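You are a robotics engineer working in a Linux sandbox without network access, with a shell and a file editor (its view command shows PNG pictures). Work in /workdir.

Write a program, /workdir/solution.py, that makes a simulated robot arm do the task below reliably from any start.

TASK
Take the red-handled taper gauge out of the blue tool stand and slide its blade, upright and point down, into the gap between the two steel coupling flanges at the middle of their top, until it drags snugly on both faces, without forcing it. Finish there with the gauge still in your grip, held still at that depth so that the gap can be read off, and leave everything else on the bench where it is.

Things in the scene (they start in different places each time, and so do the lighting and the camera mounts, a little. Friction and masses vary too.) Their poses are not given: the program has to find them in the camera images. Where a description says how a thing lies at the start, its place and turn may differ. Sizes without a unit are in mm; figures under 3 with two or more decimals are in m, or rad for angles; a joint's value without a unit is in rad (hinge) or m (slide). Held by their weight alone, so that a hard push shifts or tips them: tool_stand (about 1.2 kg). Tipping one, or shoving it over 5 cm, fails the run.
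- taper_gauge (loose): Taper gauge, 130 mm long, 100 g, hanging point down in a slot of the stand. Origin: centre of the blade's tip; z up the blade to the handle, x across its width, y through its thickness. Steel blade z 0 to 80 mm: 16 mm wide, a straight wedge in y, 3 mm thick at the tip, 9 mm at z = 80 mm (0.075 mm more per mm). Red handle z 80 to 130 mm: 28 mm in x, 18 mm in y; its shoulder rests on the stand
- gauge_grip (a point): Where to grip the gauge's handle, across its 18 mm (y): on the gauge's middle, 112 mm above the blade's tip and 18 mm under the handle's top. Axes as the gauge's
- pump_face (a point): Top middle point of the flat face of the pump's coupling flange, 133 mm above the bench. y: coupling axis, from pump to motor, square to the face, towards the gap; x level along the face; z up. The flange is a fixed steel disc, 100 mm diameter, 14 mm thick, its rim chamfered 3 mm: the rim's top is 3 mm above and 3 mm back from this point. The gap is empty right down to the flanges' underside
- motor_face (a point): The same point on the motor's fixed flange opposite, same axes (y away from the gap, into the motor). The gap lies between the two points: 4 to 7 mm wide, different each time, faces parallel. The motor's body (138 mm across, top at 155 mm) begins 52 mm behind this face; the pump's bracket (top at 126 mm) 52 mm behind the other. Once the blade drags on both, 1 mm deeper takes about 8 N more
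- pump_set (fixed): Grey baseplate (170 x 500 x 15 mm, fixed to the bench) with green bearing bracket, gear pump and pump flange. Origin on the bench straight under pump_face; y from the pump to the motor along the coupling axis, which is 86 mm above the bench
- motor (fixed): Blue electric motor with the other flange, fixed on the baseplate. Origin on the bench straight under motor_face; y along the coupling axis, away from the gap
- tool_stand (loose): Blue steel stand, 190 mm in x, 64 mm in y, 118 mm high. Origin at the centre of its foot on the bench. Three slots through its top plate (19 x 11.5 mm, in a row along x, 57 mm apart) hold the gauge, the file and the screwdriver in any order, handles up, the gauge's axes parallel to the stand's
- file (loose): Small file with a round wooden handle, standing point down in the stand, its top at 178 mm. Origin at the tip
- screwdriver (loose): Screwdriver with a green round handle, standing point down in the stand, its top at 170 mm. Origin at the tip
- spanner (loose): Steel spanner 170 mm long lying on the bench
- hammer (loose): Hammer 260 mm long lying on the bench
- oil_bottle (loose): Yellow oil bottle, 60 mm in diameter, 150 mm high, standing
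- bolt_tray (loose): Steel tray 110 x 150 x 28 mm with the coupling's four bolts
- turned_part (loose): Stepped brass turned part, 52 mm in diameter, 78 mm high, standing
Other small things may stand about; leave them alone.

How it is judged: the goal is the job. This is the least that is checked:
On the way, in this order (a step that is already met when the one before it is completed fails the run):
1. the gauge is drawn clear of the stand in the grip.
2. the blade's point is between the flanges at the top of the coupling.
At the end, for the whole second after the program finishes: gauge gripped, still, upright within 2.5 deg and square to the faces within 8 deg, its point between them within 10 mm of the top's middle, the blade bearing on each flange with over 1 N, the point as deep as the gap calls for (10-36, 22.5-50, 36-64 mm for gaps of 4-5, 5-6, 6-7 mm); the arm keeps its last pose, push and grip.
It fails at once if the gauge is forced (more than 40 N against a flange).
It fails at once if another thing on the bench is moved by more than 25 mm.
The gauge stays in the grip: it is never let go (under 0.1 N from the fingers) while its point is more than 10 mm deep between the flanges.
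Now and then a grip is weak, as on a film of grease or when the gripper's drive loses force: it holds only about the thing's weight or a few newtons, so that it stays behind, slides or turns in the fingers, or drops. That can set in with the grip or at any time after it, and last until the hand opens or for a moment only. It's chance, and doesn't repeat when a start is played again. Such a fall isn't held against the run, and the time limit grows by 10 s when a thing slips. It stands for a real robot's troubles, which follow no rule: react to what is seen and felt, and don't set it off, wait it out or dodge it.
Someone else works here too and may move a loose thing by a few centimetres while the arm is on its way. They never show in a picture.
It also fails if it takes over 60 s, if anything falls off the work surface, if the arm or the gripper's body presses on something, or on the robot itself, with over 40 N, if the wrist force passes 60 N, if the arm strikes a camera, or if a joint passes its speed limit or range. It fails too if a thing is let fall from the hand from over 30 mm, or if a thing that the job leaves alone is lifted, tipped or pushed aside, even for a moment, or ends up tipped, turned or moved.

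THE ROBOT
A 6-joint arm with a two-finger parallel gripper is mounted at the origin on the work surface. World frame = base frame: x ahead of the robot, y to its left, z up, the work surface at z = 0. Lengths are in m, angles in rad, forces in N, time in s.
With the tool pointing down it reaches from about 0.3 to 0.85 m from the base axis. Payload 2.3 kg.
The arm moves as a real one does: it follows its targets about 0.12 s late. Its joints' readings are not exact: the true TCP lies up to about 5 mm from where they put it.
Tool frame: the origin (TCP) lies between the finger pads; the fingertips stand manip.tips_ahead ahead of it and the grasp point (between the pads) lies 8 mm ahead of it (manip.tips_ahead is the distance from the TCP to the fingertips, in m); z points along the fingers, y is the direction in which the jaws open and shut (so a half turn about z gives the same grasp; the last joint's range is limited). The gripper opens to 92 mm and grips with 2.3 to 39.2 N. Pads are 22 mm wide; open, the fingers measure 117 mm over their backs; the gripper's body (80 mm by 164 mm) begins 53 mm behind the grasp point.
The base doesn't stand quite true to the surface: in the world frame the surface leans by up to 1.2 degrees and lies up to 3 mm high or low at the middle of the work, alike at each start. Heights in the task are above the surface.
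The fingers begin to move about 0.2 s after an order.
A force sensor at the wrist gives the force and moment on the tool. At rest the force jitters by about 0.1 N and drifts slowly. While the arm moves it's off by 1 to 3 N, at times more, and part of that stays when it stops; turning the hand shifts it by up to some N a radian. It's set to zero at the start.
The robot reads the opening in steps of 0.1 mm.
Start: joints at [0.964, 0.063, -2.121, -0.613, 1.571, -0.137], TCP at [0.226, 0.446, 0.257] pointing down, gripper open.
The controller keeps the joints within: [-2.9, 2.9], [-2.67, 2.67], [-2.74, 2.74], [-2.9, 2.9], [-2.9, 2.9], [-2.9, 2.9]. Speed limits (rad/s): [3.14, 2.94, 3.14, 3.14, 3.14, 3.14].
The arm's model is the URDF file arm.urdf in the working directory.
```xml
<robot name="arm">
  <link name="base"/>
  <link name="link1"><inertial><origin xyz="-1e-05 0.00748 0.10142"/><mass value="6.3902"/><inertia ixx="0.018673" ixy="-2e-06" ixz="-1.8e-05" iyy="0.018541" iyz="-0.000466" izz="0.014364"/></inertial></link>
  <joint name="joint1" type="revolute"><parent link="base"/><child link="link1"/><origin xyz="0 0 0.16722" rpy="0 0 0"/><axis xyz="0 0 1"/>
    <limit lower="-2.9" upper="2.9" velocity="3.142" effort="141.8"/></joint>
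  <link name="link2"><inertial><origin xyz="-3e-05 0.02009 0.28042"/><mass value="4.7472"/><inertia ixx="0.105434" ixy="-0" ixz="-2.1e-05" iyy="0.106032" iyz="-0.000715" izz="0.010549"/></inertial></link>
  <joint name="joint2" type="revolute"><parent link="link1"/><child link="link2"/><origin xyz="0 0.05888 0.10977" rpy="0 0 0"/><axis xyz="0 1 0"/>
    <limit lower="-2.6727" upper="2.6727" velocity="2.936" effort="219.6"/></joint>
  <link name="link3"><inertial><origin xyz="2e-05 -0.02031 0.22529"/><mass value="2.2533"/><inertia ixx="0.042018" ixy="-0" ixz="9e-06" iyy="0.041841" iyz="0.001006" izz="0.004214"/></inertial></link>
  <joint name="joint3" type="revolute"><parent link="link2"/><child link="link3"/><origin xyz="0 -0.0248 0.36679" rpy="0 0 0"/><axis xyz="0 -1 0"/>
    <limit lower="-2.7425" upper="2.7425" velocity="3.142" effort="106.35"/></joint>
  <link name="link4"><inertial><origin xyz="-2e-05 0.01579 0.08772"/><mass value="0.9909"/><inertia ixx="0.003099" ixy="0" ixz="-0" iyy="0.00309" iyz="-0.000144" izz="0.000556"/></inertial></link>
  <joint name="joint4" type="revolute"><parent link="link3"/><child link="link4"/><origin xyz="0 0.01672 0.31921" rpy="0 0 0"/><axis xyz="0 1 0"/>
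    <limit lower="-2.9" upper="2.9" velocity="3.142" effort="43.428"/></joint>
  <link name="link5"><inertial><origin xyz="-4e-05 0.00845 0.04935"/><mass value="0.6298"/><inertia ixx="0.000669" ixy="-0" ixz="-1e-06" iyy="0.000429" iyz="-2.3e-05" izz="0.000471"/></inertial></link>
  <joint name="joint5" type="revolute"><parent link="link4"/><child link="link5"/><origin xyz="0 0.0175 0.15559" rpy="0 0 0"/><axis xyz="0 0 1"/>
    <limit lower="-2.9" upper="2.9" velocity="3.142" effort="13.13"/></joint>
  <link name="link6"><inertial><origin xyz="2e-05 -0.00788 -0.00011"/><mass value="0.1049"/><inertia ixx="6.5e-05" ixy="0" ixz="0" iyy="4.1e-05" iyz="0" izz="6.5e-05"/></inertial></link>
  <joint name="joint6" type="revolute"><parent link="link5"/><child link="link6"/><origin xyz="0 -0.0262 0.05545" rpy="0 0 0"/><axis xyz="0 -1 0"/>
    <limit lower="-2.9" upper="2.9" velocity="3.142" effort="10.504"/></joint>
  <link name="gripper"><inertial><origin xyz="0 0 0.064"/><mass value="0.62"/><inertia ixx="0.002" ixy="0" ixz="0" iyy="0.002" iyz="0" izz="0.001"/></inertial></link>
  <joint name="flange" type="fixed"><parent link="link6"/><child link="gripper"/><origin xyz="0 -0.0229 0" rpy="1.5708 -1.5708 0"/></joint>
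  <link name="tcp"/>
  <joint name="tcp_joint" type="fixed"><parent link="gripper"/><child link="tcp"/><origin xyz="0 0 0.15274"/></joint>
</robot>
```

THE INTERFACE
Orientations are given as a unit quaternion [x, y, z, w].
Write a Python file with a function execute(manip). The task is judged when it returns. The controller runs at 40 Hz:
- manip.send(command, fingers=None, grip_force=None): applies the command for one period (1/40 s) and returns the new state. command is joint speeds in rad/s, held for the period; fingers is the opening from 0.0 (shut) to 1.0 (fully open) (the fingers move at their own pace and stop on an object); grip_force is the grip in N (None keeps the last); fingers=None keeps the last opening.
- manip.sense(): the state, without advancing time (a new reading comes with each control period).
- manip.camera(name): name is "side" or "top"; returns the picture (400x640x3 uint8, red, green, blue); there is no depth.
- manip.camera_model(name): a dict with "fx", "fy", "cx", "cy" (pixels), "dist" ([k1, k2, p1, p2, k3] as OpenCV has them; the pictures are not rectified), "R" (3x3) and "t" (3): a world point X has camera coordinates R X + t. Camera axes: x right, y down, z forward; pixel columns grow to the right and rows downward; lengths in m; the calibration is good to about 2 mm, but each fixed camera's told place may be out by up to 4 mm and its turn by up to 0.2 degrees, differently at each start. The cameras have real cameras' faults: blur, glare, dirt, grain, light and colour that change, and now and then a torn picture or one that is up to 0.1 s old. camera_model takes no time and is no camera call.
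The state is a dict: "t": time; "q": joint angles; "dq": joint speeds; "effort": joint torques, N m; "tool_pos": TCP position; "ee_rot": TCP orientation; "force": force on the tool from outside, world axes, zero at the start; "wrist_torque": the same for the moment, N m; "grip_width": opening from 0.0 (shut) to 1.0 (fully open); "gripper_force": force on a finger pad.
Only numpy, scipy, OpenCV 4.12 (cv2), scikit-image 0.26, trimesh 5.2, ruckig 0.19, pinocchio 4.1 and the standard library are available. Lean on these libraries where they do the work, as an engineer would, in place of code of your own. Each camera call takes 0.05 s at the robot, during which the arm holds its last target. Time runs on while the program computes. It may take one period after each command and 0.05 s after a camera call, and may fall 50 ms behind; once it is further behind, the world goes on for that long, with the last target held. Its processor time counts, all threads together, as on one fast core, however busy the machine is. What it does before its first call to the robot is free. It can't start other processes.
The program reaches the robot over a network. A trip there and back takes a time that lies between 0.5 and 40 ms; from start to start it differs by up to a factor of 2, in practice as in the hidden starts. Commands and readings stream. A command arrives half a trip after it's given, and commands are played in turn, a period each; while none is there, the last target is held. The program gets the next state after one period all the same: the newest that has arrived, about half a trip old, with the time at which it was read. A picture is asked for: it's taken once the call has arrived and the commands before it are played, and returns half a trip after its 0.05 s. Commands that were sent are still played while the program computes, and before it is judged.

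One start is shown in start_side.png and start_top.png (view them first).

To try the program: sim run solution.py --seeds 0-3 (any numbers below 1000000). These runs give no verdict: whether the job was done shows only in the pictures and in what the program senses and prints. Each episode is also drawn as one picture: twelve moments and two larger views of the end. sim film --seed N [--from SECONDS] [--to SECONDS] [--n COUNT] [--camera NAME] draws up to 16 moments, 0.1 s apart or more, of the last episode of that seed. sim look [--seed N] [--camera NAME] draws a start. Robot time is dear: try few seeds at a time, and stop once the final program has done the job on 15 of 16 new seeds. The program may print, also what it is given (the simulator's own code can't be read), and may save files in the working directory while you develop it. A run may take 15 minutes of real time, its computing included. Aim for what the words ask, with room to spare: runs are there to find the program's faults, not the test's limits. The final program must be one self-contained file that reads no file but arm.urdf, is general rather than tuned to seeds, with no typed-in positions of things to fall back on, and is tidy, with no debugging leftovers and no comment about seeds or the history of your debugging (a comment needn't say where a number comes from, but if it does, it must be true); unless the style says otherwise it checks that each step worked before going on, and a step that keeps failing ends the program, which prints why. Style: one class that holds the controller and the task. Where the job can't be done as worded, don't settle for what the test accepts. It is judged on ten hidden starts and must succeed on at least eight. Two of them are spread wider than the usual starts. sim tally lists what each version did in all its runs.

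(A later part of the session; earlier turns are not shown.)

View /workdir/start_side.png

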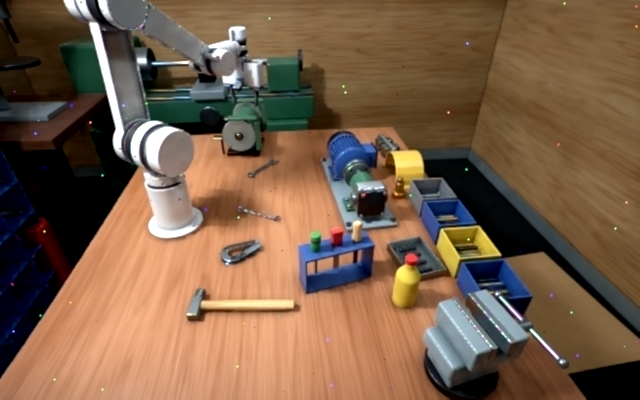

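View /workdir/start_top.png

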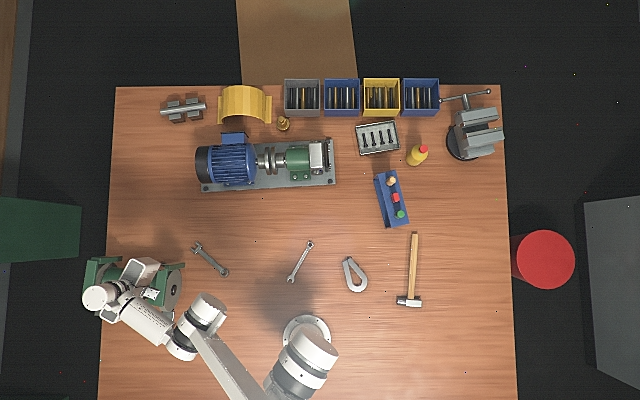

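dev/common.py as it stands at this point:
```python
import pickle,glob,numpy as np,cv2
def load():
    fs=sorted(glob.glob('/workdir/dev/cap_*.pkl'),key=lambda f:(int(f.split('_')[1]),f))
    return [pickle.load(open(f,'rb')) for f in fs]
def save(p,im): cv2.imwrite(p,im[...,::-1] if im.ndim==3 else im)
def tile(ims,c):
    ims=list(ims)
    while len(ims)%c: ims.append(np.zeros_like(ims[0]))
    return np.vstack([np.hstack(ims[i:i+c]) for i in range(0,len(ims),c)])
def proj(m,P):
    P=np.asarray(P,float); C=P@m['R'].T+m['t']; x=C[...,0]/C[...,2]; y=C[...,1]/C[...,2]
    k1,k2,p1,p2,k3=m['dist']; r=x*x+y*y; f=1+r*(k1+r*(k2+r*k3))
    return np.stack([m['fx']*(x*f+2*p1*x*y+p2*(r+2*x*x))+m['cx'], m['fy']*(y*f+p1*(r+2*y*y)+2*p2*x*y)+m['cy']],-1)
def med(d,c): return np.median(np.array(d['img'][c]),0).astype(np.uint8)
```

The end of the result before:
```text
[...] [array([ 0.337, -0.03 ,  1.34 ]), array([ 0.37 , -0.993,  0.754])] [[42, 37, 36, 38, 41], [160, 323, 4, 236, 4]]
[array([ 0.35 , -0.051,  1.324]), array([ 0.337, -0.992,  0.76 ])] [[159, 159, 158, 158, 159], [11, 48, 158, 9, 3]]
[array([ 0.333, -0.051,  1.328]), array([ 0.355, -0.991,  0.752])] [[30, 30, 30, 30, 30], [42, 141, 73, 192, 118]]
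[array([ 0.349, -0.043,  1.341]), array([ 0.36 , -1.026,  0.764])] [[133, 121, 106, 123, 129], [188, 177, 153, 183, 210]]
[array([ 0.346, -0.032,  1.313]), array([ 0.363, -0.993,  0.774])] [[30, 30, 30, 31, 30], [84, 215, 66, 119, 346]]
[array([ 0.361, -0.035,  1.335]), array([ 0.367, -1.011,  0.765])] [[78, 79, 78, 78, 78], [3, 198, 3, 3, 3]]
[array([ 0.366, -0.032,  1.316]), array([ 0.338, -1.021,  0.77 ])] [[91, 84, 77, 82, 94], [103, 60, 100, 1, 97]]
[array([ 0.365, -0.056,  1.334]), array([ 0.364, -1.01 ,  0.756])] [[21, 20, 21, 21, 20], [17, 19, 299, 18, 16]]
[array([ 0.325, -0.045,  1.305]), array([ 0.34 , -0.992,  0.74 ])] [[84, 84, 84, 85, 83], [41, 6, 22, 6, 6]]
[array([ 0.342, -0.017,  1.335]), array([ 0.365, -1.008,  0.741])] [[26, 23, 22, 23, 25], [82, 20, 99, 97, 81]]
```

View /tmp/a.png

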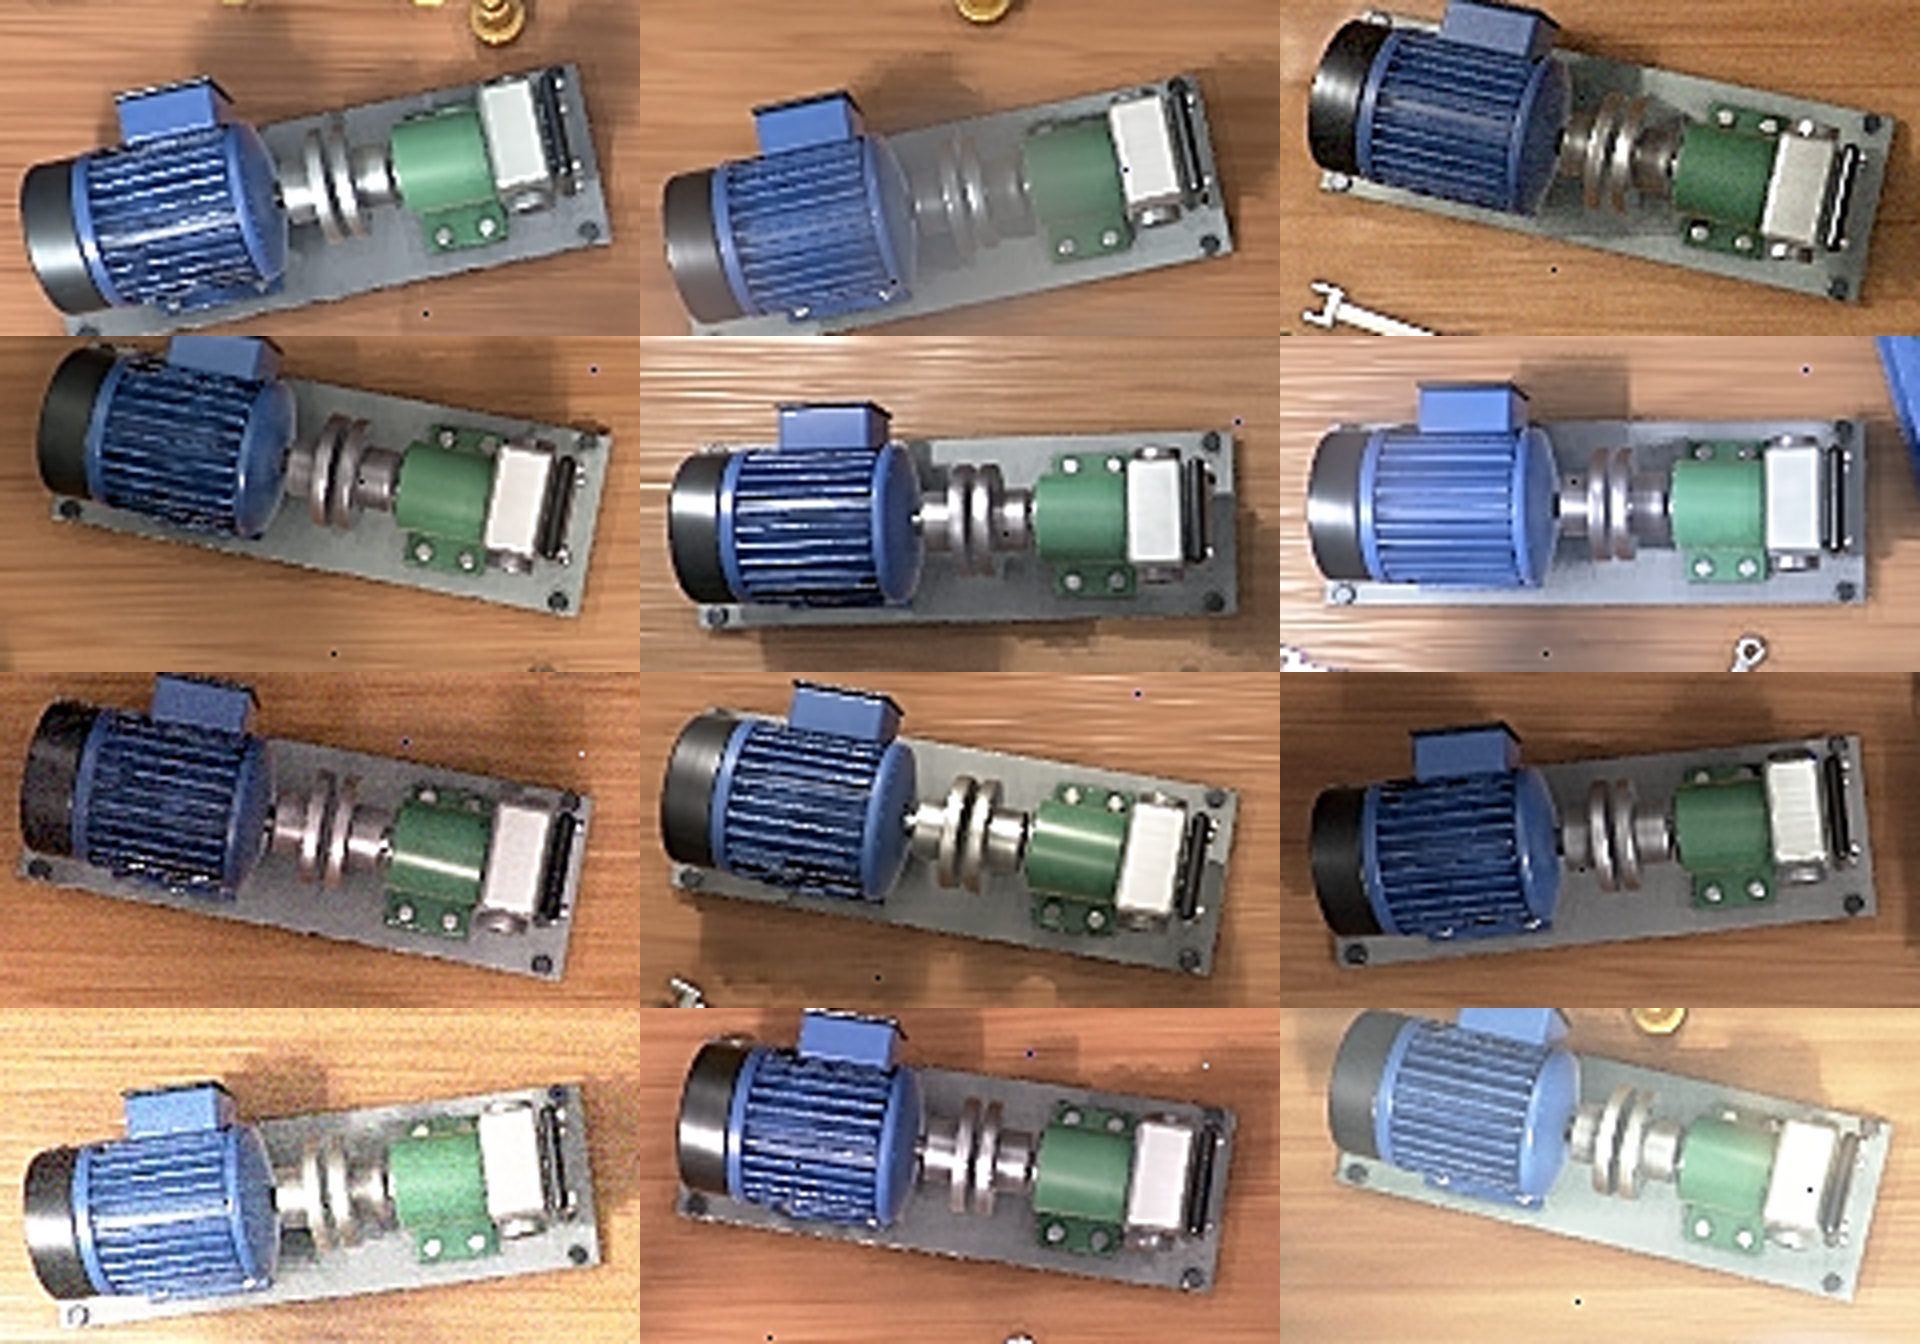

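```bash
cd /workdir/dev; python -c "
from common import *
D=load()
save('/tmp/a.png',tile([i[110:330,230:500] for k in (0,3,8,11,12) for i in D[k]['img']['side']],5))
for k in range(18):
  for c in ('side','top'):
    g=[cv2.cvtColor(i,cv2.COLOR_RGB2GRAY).astype(np.float32) for i in D[k]['img'][c]]
    print(k,c,[np.round(cv2.phaseCorrelate(g[0],x)[0],2).tolist() for x in g[1:]],[int(x.mean()) for x in g])
"
```

View /tmp/a.png

```text
0 side [[-0.0, 0.0], [-0.0, -0.01], [-0.02, -0.03], [-0.01, -0.03]] [116, 115, 111, 101, 77]
0 top [[0.0, 0.0], [0.0, -0.0], [0.0, -0.0], [-0.0, -0.01]] [105, 106, 106, 106, 106]
1 side [[0.03, -0.02], [0.03, -0.01], [0.0, -0.0], [0.02, -0.02]] [106, 83, 79, 106, 84]
1 top [[0.0, -0.0], [0.0, 0.0], [-0.0, -0.0], [0.0, -0.0]] [88, 88, 88, 88, 89]
2 side [[-0.0, 0.0], [-0.0, -0.0], [-0.0, 0.0], [-0.01, -0.01]] [101, 101, 101, 101, 108]
2 top [[0.02, -0.01], [0.03, -0.0], [0.01, -0.0], [0.01, -0.0]] [72, 72, 73, 73, 73]
3 side [[0.0, 0.0], [0.06, -0.01], [0.01, -0.0], [0.01, -0.01]] [72, 74, 40, 75, 75]
3 top [[0.0, 0.01], [-0.01, 0.0], [0.0, -0.0], [0.0, 0.0]] [84, 84, 85, 85, 84]
4 side [[0.01, -0.01], [0.0, -0.01], [-0.03, 0.02], [0.01, -0.01]] [77, 77, 77, 105, 77]
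4 top [[-0.0, 0.01], [-0.0, 0.0], [-0.0, 0.01], [0.0, 0.0]] [82, 82, 82, 82, 83]
5 side [[-0.02, -0.02], [-0.02, 0.0], [-0.02, -0.02], [0.0, -0.0]] [163, 150, 163, 147, 163]
5 top [[-0.0, 0.0], [-0.0, -0.0], [-0.0, -0.0], [0.0, -0.0]] [112, 112, 111, 112, 112]
6 side [[0.02, -0.0], [0.01, -0.01], [0.01, 0.0], [0.0, -0.01]] [102, 116, 107, 108, 110]
6 top [[-0.0, 0.01], [-0.01, 0.01], [-0.01, -0.01], [-0.01, -0.0]] [85, 85, 85, 85, 84]
7 side [[0.0, 0.0], [-0.0, 0.0], [-0.0, 0.0], [-0.01, -0.01]] [140, 139, 139, 139, 158]
7 top [[0.0, 0.0], [0.0, 0.0], [0.0, 0.0], [-0.0, -0.0]] [83, 83, 84, 83, 83]
8 side [[-0.01, 0.02], [-0.02, -0.0], [0.0, 0.0], [-0.02, -0.0]] [94, 144, 111, 86, 111]
8 top [[0.0, -0.01], [0.0, -0.0], [0.0, -0.0], [0.01, 0.0]] [66, 66, 66, 66, 65]
9 side [[0.01, 0.03], [0.01, -0.02], [0.01, 0.01], [0.01, 0.02]] [107, 112, 91, 107, 107]
9 top [[0.02, 0.0], [-0.01, -0.01], [0.0, 0.01], [0.01, -0.0]] [131, 131, 131, 131, 131]
10 side [[-0.0, 0.0], [-0.01, -0.01], [-0.0, -0.01], [-0.0, -0.01]] [73, 91, 69, 97, 65]
10 top [[-0.01, -0.0], [0.01, 0.0], [0.0, -0.0], [0.0, -0.0]] [91, 91, 91, 91, 92]
11 side [[-0.01, -0.01], [-0.05, -0.02], [-0.04, -0.01], [-0.06, -0.01]] [138, 131, 129, 129, 143]
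11 top [[-0.03, 0.03], [-0.02, 0.01], [-0.04, -0.0], [-0.01, -0.01]] [160, 159, 159, 161, 163]
12 side [[0.01, 0.01], [-0.0, 0.02], [-0.01, -0.01], [-0.02, 0.0]] [86, 101, 86, 67, 43]
12 top [[-0.0, -0.0], [0.0, -0.0], [0.0, 0.0], [-0.0, 0.0]] [90, 90, 90, 90, 90]
13 side [[0.02, 0.05], [0.0, 0.0], [-0.0, 0.0], [0.0, -0.01]] [66, 46, 66, 66, 66]
13 top [[-0.02, -0.01], [0.0, 0.0], [0.0, -0.01], [0.01, 0.0]] [81, 81, 82, 82, 82]
14 side [[-0.01, -0.0], [-0.04, -0.01], [-0.02, -0.0], [-0.02, -0.0]] [128, 132, 149, 138, 148]
14 top [[0.01, -0.01], [-0.01, 0.0], [-0.0, 0.02], [-0.01, 0.01]] [93, 94, 95, 95, 95]
15 side [[-0.01, 0.0], [0.01, 0.01], [-0.01, -0.0], [-0.0, -0.01]] [90, 89, 57, 89, 90]
15 top [[-0.01, 0.0], [-0.0, 0.01], [-0.0, 0.0], [-0.0, 0.0]] [83, 83, 82, 83, 83]
16 side [[0.01, -0.01], [0.01, -0.01], [0.01, -0.0], [0.0, -0.01]] [122, 118, 116, 118, 118]
16 top [[-0.01, 0.0], [-0.01, 0.01], [0.0, 0.0], [-0.01, 0.01]] [91, 91, 91, 91, 91]
17 side [[-0.02, -0.01], [-0.01, -0.02], [-0.01, -0.03], [-0.01, -0.0]] [120, 113, 102, 102, 120]
17 top [[-0.0, -0.0], [0.0, -0.0], [-0.0, 0.0], [-0.0, -0.0]] [91, 91, 91, 91, 91]
```

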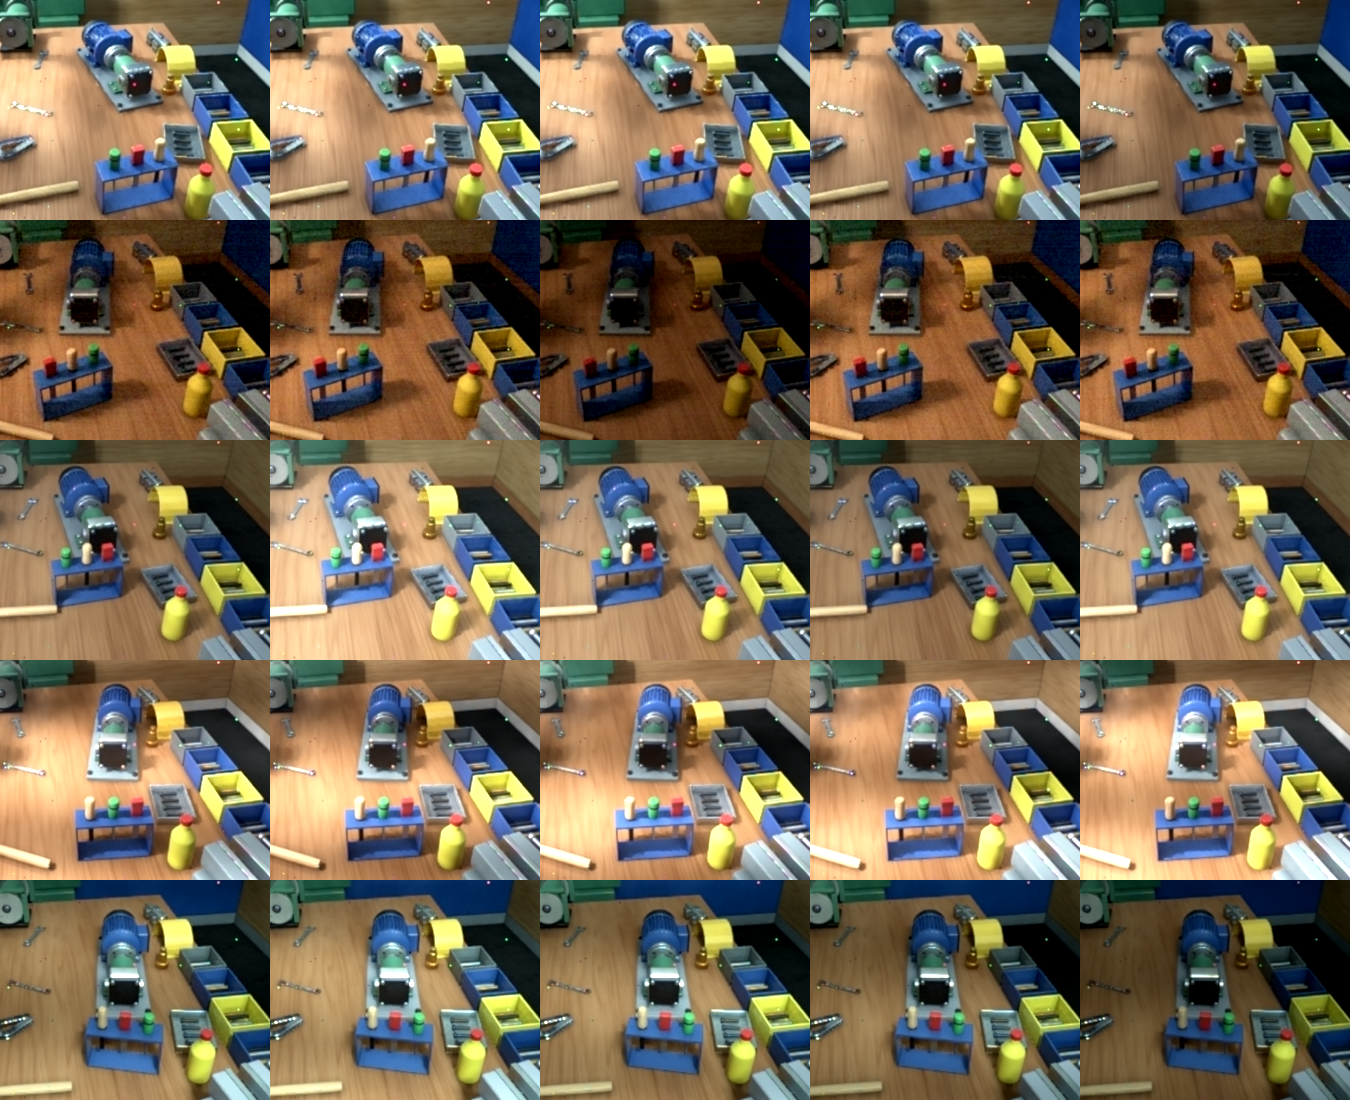

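```bash
cd /workdir/dev; cat > vis.py <<'E'
import numpy as np, cv2, itertools
from scipy.ndimage import map_coordinates, gaussian_filter1d
from scipy.optimize import least_squares
from scipy.spatial.transform import Rotation as Rot
from common import *
def box(x,y,z): return np.array(list(itertools.product(x,y,z)),float)/1e3
def drum(r,ys,z=86,n=24):
    a=np.linspace(0,2*np.pi,n,endpoint=False)
    return np.array([(r*np.cos(t),y,z+r*np.sin(t)) for y in ys for t in a])/1e3
def post(r,x,zs,n=12):
    a=np.linspace(0,2*np.pi,n,endpoint=False)
    return np.array([(x+r*np.cos(t),r*np.sin(t),z) for z in zs for t in a])/1e3
class View:
    def __init__(s,m,frames):
        s.m=m; F=np.array(frames,np.float32); s.rgb=F.mean(0)
        r,g,b=np.moveaxis(s.rgb,-1,0)
        s.f={'cool':b-r,'blue':b-np.maximum(r,g),'green':g-np.maximum(r,b),'red':r-g-np.abs(g-b),'light':(r+g+b)/3}
        s.n={k:v/(s.f['light']+25) for k,v in s.f.items()}
        s.eye=-m['R'].T@m['t']
    def proj(s,P): return proj(s.m,P)
    def at(s,img,uv): return map_coordinates(img,[uv[...,1],uv[...,0]],order=1,mode='nearest')
    def lift(s,uv,z):
        m=s.m;K=np.array([[m['fx'],0,m['cx']],[0,m['fy'],m['cy']],[0,0,1]])
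        n=cv2.undistortPoints(np.array(uv,float).reshape(-1,1,2),K,m['dist']).reshape(-1,2)
        d=np.c_[n,np.ones(len(n))]@m['R']
        return s.eye+d*((z-s.eye[2])/d[:,2])[:,None]
def place(p,P):  # x y z rx ry yaw
    return P@(Rot.from_rotvec([p[3],p[4],0])*Rot.from_rotvec([0,0,p[5]])).as_matrix().T+p[:3]
def outline(v,parts,p,shift=0):
    """parts in painter's order (later hides earlier)"""
    hulls=[];out=[]
    for V,c in parts:
        uv=(v.proj(place(p,V))+shift).astype(np.float32); i=cv2.convexHull(uv,returnPoints=False)[:,0]; hulls.append((V[i],uv[i]))
    for k,((V,uv),(_,c)) in enumerate(zip(hulls,parts)):
        if c is None: continue
        e=np.roll(uv,-1,0)-uv; L=np.linalg.norm(e,axis=1); cum=np.r_[0,np.cumsum(L)]
        s=np.arange(.5,cum[-1],1.5); j=np.searchsorted(cum,s)-1; f=((s-cum[j])/L[j])[:,None]
        P=V[j]*(1-f)+np.roll(V,-1,0)[j]*f; U=uv[j]+e[j]*f; N=np.c_[e[j,1],-e[j,0]]/L[j,None]
        ok=np.ones(len(s),bool)
        for kk,(_,h) in enumerate(hulls):
            if kk>k or (kk!=k and parts[kk][1]==c):
                ee=np.roll(h,-1,0)-h; nn=np.c_[ee[:,1],-ee[:,0]]; nn/=np.linalg.norm(nn,axis=1)[:,None]+1e-9
                ok&=((((U+N)[:,None]-h)*nn).sum(-1)).max(1)>1.0-.5
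        out.append((P[ok],U[ok],N[ok],c,k))
    return out
def edges(v,parts,p,reach,shift=0):
    R=[]
    s=np.arange(-reach-1,reach+1.01,.25)
    for P,U,N,c,k in outline(v,parts,p,shift):
        if not len(P): continue
        prof=v.at(v.f[c],U[:,None]+s[:,None]*N[:,None])
        g=-gaussian_filter1d(prof,3,axis=1,order=1,mode='nearest')*4
        j=g[:,4:-4].argmax(1)+4; i=np.arange(len(j)); a,b,cc=g[i,j-1],g[i,j],g[i,j+1]
        ok=(b>=a)&(b>=cc)&(b>2)
        d=s[j]+.25*.5*(a-cc)/np.minimum(a-2*b+cc,-1e-6)
        w=np.clip(b/max(np.percentile(b,70),2),0,1)*ok
        R.append((P,U+(d*ok)[:,None]*N,N,w,np.full(len(P),k)))
    return [np.concatenate(x) for x in zip(*R)]
def fit(views,parts,p0,sig,reaches=(5,3,2,1.5),shift_sig=1.0):
    sig=np.array(sig,float); x=np.zeros(6+2*len(views))
    for reach in reaches:
        E=[edges(v,parts(v) if callable(parts) else parts,p0+x[:6]*sig,reach,x[6+2*i:8+2*i]*shift_sig) for i,v in enumerate(views)]
        def res(x):
            r=[]
            for i,(v,(P,U,N,w,k)) in enumerate(zip(views,E)):
                e=((v.proj(place(p0+x[:6]*sig,P))+x[6+2*i:8+2*i]*shift_sig-U)*N).sum(1)
                c=reach/4; r.append(w*np.sign(e)*c*np.sqrt(np.log1p((e/c)**2))/.6)
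            return np.concatenate(r+[x])
        x=least_squares(res,x,method='lm',max_nfev=80).x
    return p0+x[:6]*sig,x[6:].reshape(-1,2)*shift_sig,E
def draw(v,parts,p,shift=0,half=(80,50),z=5,E=None):
    c=v.proj(place(p,np.array([[0,.02,.07]])))[0].astype(int); o=c-half
    im=cv2.warpAffine(np.clip(v.rgb*130/v.rgb.mean(),0,255).astype(np.uint8),np.array([[z,0,-o[0]*z],[0,z,-o[1]*z]],float),(2*half[0]*z,2*half[1]*z),flags=cv2.INTER_CUBIC)
    for P,U,N,c,k in outline(v,[(V,c or 'x%d'%i) for i,(V,c) in enumerate(parts)],p,shift):
        for u in U: cv2.circle(im,tuple(np.round((u-o)*z).astype(int).tolist()),1,(255,255,0) if c[0]!='x' else (255,0,255),-1)
    return im
def peaks(img,n,s):
    g=cv2.GaussianBlur(img,(0,0),s); m=(g==cv2.dilate(g,np.ones((9,9)))); v,u=np.nonzero(m); o=np.argsort(-g[v,u])[:n]
    return np.c_[u[o],v[o]]
def grid(x,y,z): return box(x,y,z)
def coarse_pump(v):
    anchor=np.array([0,-.088,.12])
    C=v.lift(peaks(v.n['green'],12,4),anchor[2]); yaw=np.radians(np.arange(0,360,3.))
    R=Rot.from_rotvec(np.outer(yaw,[0,0,1])).as_matrix()
    O=C[:,None]-R@anchor
    def m(f,P): return v.at(v.n[f],v.proj(O[:,:,None]+np.einsum('aij,pj->api',R,P))).mean(-1)
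    g=m('green',grid([-20,0,20],[-110,-88,-66],[120])); b=m('blue',grid([-45,-20,0,20,45],[75,100,130,160,190],[140]))
    k=m('cool',grid([-70,70],[-190,-140,-90,-40,0,40],[15]))-m('cool',grid([-110,110],[-190,-140,-90,-40,0,40],[0]))
    s=np.clip(g,0,None)*np.clip(b,0,None)*np.clip(k,0,None); i,j=np.unravel_index(s.argmax(),s.shape)
    return np.array([*O[i,j,:2],0,0,0,yaw[j]]),s.max()
def coarse_stand(v):
    C=v.lift(peaks(v.n['red'],40,1.5),.16); yaw=np.radians(np.arange(-90,90,3.)); R=Rot.from_rotvec(np.outer(yaw,[0,0,1])).as_matrix()
    best=(-1,)
    for slot in(-57,0,57):
        O=C[:,None]-R@np.array([slot/1e3,0,.16])
        def m(f,P): return v.at(v.n[f],v.proj(O[:,:,None]+np.einsum('aij,pj->api',R,P)))
        b=m('blue',grid(np.linspace(-85,85,7),[-23,23],[118])).mean(-1)-m('blue',np.r_[grid(np.linspace(-85,85,5),[-60,60],[118]),grid([-125,125],[-20,0,20],[118])]).mean(-1)
        r=m('red',grid([slot],[0],[160]))[...,0]; g=m('green',grid([x for x in(-57,0,57) if x!=slot],[0],[160])).max(-1)
        s=np.clip(b,0,None)*np.clip(r,0,None)*(np.clip(g,0,None)+.1); i,j=np.unravel_index(s.argmax(),s.shape)
        if s.max()>best[0]: best=(s.max(),np.array([*O[i,j,:2],0,0,0,yaw[j]]),slot)
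    return best
def stand_parts(slot):
    P=[(box([-95,95],[-32,32],[0,8]),'cool'),(box([-95,-89],[-32,32],[0,118]),'cool'),(box([89,95],[-32,32],[0,118]),'cool'),(box([-95,95],[-32,32],[112,118]),'cool')]
    P+=[(post(12,x,[118,176]),None) for x in(-57,0,57) if x!=slot]
    return P+[(box([slot-14,slot+14],[-9,9],[118,168]),'red')]
Y0=-225
def pump_parts(v):
    return [(box([-85,85],[Y0,Y0+500],[0,15]),'cool'),(drum(75,[55,275]),None),(box([60,120],[90,170],[50,125]),None),(drum(52,[-14,20]),None),(drum(42,[-125,-52]),None),(box([-60,60],[-205,-125],[30,135]),None)]
if __name__=='__main__':
    D=load();T=[];S=[];A=[];B=[];out=[]
    for d in D:
        vs=[View(d['model'][c],d['img'][c]) for c in('top','side')]
        p,s=coarse_pump(vs[0]); sc,q,slot=coarse_stand(vs[0])
        p,sh,E=fit(vs[:1],pump_parts,p,[.02,.02,.003,.012,.012,.1],(8,5,3))
        p,sh,E=fit(vs,pump_parts,p,[.02,.02,.01,.03,.03,.1])
        q,sh2,E=fit(vs,stand_parts(slot),q,[.02,.02,.01,.03,.03,.1])
        u=np.array([1e3]*3+[57.3]*3);np.set_printoptions(precision=1,suppress=True,linewidth=200)
        print('%.3f %.3f'%(s,sc),p*u,sh.ravel(),slot,q*u,sh2.ravel()); out.append((p,sh,q,sh2,slot))
        T.append(draw(vs[0],pump_parts(0),p,sh[0],z=4));S.append(draw(vs[1],pump_parts(0),p,sh[1],(60,60),4))
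        A+= [draw(v,stand_parts(slot),q,s_,(50,50),4) for v,s_ in zip(vs,sh2)]
    pickle.dump(out,open('fits.pkl','wb'))
    print(np.mean([o[0] for o in out],0)*u,np.mean([o[2] for o in out],0)*u)
    save('/tmp/a.png',tile(T[:9],3));save('/tmp/b.png',tile(S[:8],4));save('/tmp/c.png',tile(A[:12],4))
E
time python vis.py
```

View /tmp/a.png

View /tmp/b.png

View /tmp/c.png

```text
0.036 0.198 [602.5 215.7  -6.9  -1.3   0.2  12.7] [ 0.6 -0.1  0.7 -0.1] 0 [ 543.8 -390.5    2.7   -1.8   -0.5    8.8] [0.3 0.3 0.4 0.7]
0.022 0.324 [562.1  85.5  -0.7  -1.    0.5  12.1] [-0.  -0.2  0.2  0.6] 0 [ 543.7 -321.5    2.1   -1.    -0.6   16.1] [ 1.2 -0.1 -0.   0.3]
0.040 0.468 [435.5 138.    5.3  -1.2  -1.6 348.3] [ 0.2  0.8  0.6 -0.1] -57 [ 463.9 -401.4    8.9   -1.5   -1.     1.9] [0.5 0.5 0.7 0.1]
0.051 0.346 [522.4 155.6  -0.3  -0.7   0.2 347.9] [ 0.   0.3 -0.   0.4] -57 [ 404.5 -338.8    2.6   -2.1   -0.3   13.8] [0.8 0.3 0.2 0.9]
0.000 0.400 [322.4 911.3  13.2  -0.3  -0.5  89. ] [ 0.4  0.  -0.1 -1.1] 0 [ 460.1 -375.9    6.5   -1.7   -0.5   -4.2] [2.  0.5 0.4 0.9]
0.020 0.325 [463.5 106.4   0.9  -1.6  -1.7   0. ] [ 0.2 -0.  -0.7 -0.7] -57 [ 561.9 -177.6    0.7   -1.    -0.9   15.5] [ 1.4 -0.2 -0.1 -0.6]
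0.028 0.305 [523.2   3.8   3.7  -1.9  -0.5 350.2] [ 0.3 -0.   0.1 -0.2] 0 [ 573.  -408.     8.7   -2.2   -0.8    7.6] [ 1.7 -0.3  0.1  0.5]
0.015 0.509 [462.2 107.5   3.9  -2.1   0.1 352.2] [ 0.1 -0.2 -0.1 -0.4] 0 [ 416.1 -277.     5.8   -1.5   -0.3   -6.9] [ 1.  -0.5 -0.3 -0.1]
0.013 0.492 [515.  119.2  -0.8   0.   -0.6 367.2] [-1.1  0.3  0.4  1.2] 57 [ 469.2 -222.2    3.2   -1.2   -0.5    6.9] [ 0.4 -0.   0.1  0.1]
0.019 0.208 [509.5 156.9  -5.4  -1.5   0.5   7.7] [ 0.8 -1.1 -0.9 -0.2] 57 [ 547.2 -325.    -0.7   -1.2   -0.8   -1. ] [ 2.4 -1.3 -0.7  0.4]
0.025 0.318 [504.6  18.4   3.9  -1.   -0.1 349.9] [-0.4  1.   0.  -0.6] 0 [ 534.8 -344.     4.4   -1.1   -0.7   11.1] [ 1.7  0.4  0.6 -0.3]
0.004 0.076 [612.2 126.1   2.2  -1.1  -0.8 346.6] [-0.   0.9  0.2 -0.6] 57 [ 505.6 -377.2    6.4   -1.6   -0.7   -4.4] [ 1.   0.9  0.7 -0.1]
0.042 0.287 [596.3  49.2   7.5  -3.5   2.7 350.3] [ 1.6 -0.1 -0.  -1. ] 0 [ 527.  -342.7    5.2   -1.1   -0.3  -17.1] [-0.3  0.  -0.3  0.1]
0.030 0.429 [559.6  85.1   8.2  -3.2   0.9 352.9] [ 1.1 -0.5 -0.4 -1. ] -57 [ 512.2 -216.5   -0.4   -1.4   -1.2   -7.7] [ 0.4 -1.1 -0.6 -0.6]
0.024 0.170 [543.4  87.3  -1.7  -0.2  -0.1  10.5] [-0.3 -0.1  0.3  0.8] 0 [ 554.2 -268.3    0.2   -1.1   -0.8    8.3] [ 0.5 -0.3  0.1  0.1]
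0.033 0.296 [591.5  89.5   3.1  -1.2  -0.3 347. ] [-0.4  0.1  0.   0.4] 0 [ 364.3 -249.5    3.    -1.    -0.2    9.6] [1.3 0.1 0.2 0.5]
0.027 0.510 [544.7 115.8   1.3  -1.4   1.4  12.6] [-0.4  0.7  1.2  0.7] 0 [ 553.  -208.2   -1.5   -0.9   -0.7   10.2] [ 1.5  0.6  0.7 -0.8]
0.032 0.432 [639.8  71.2  -3.9   1.4  -2.9 356.6] [-1.4  1.   0.7  0.8] 57 [ 460.1 -263.7    4.4   -1.9   -0.7   -9. ] [0.1 0.8 1.  0. ]
[528.4 146.8   1.9  -1.2  -0.1 223. ] [ 499.7 -306.     3.5   -1.4   -0.6    3.3]

real	0m4.912s
user	0m5.385s
sys	0m0.215s
```

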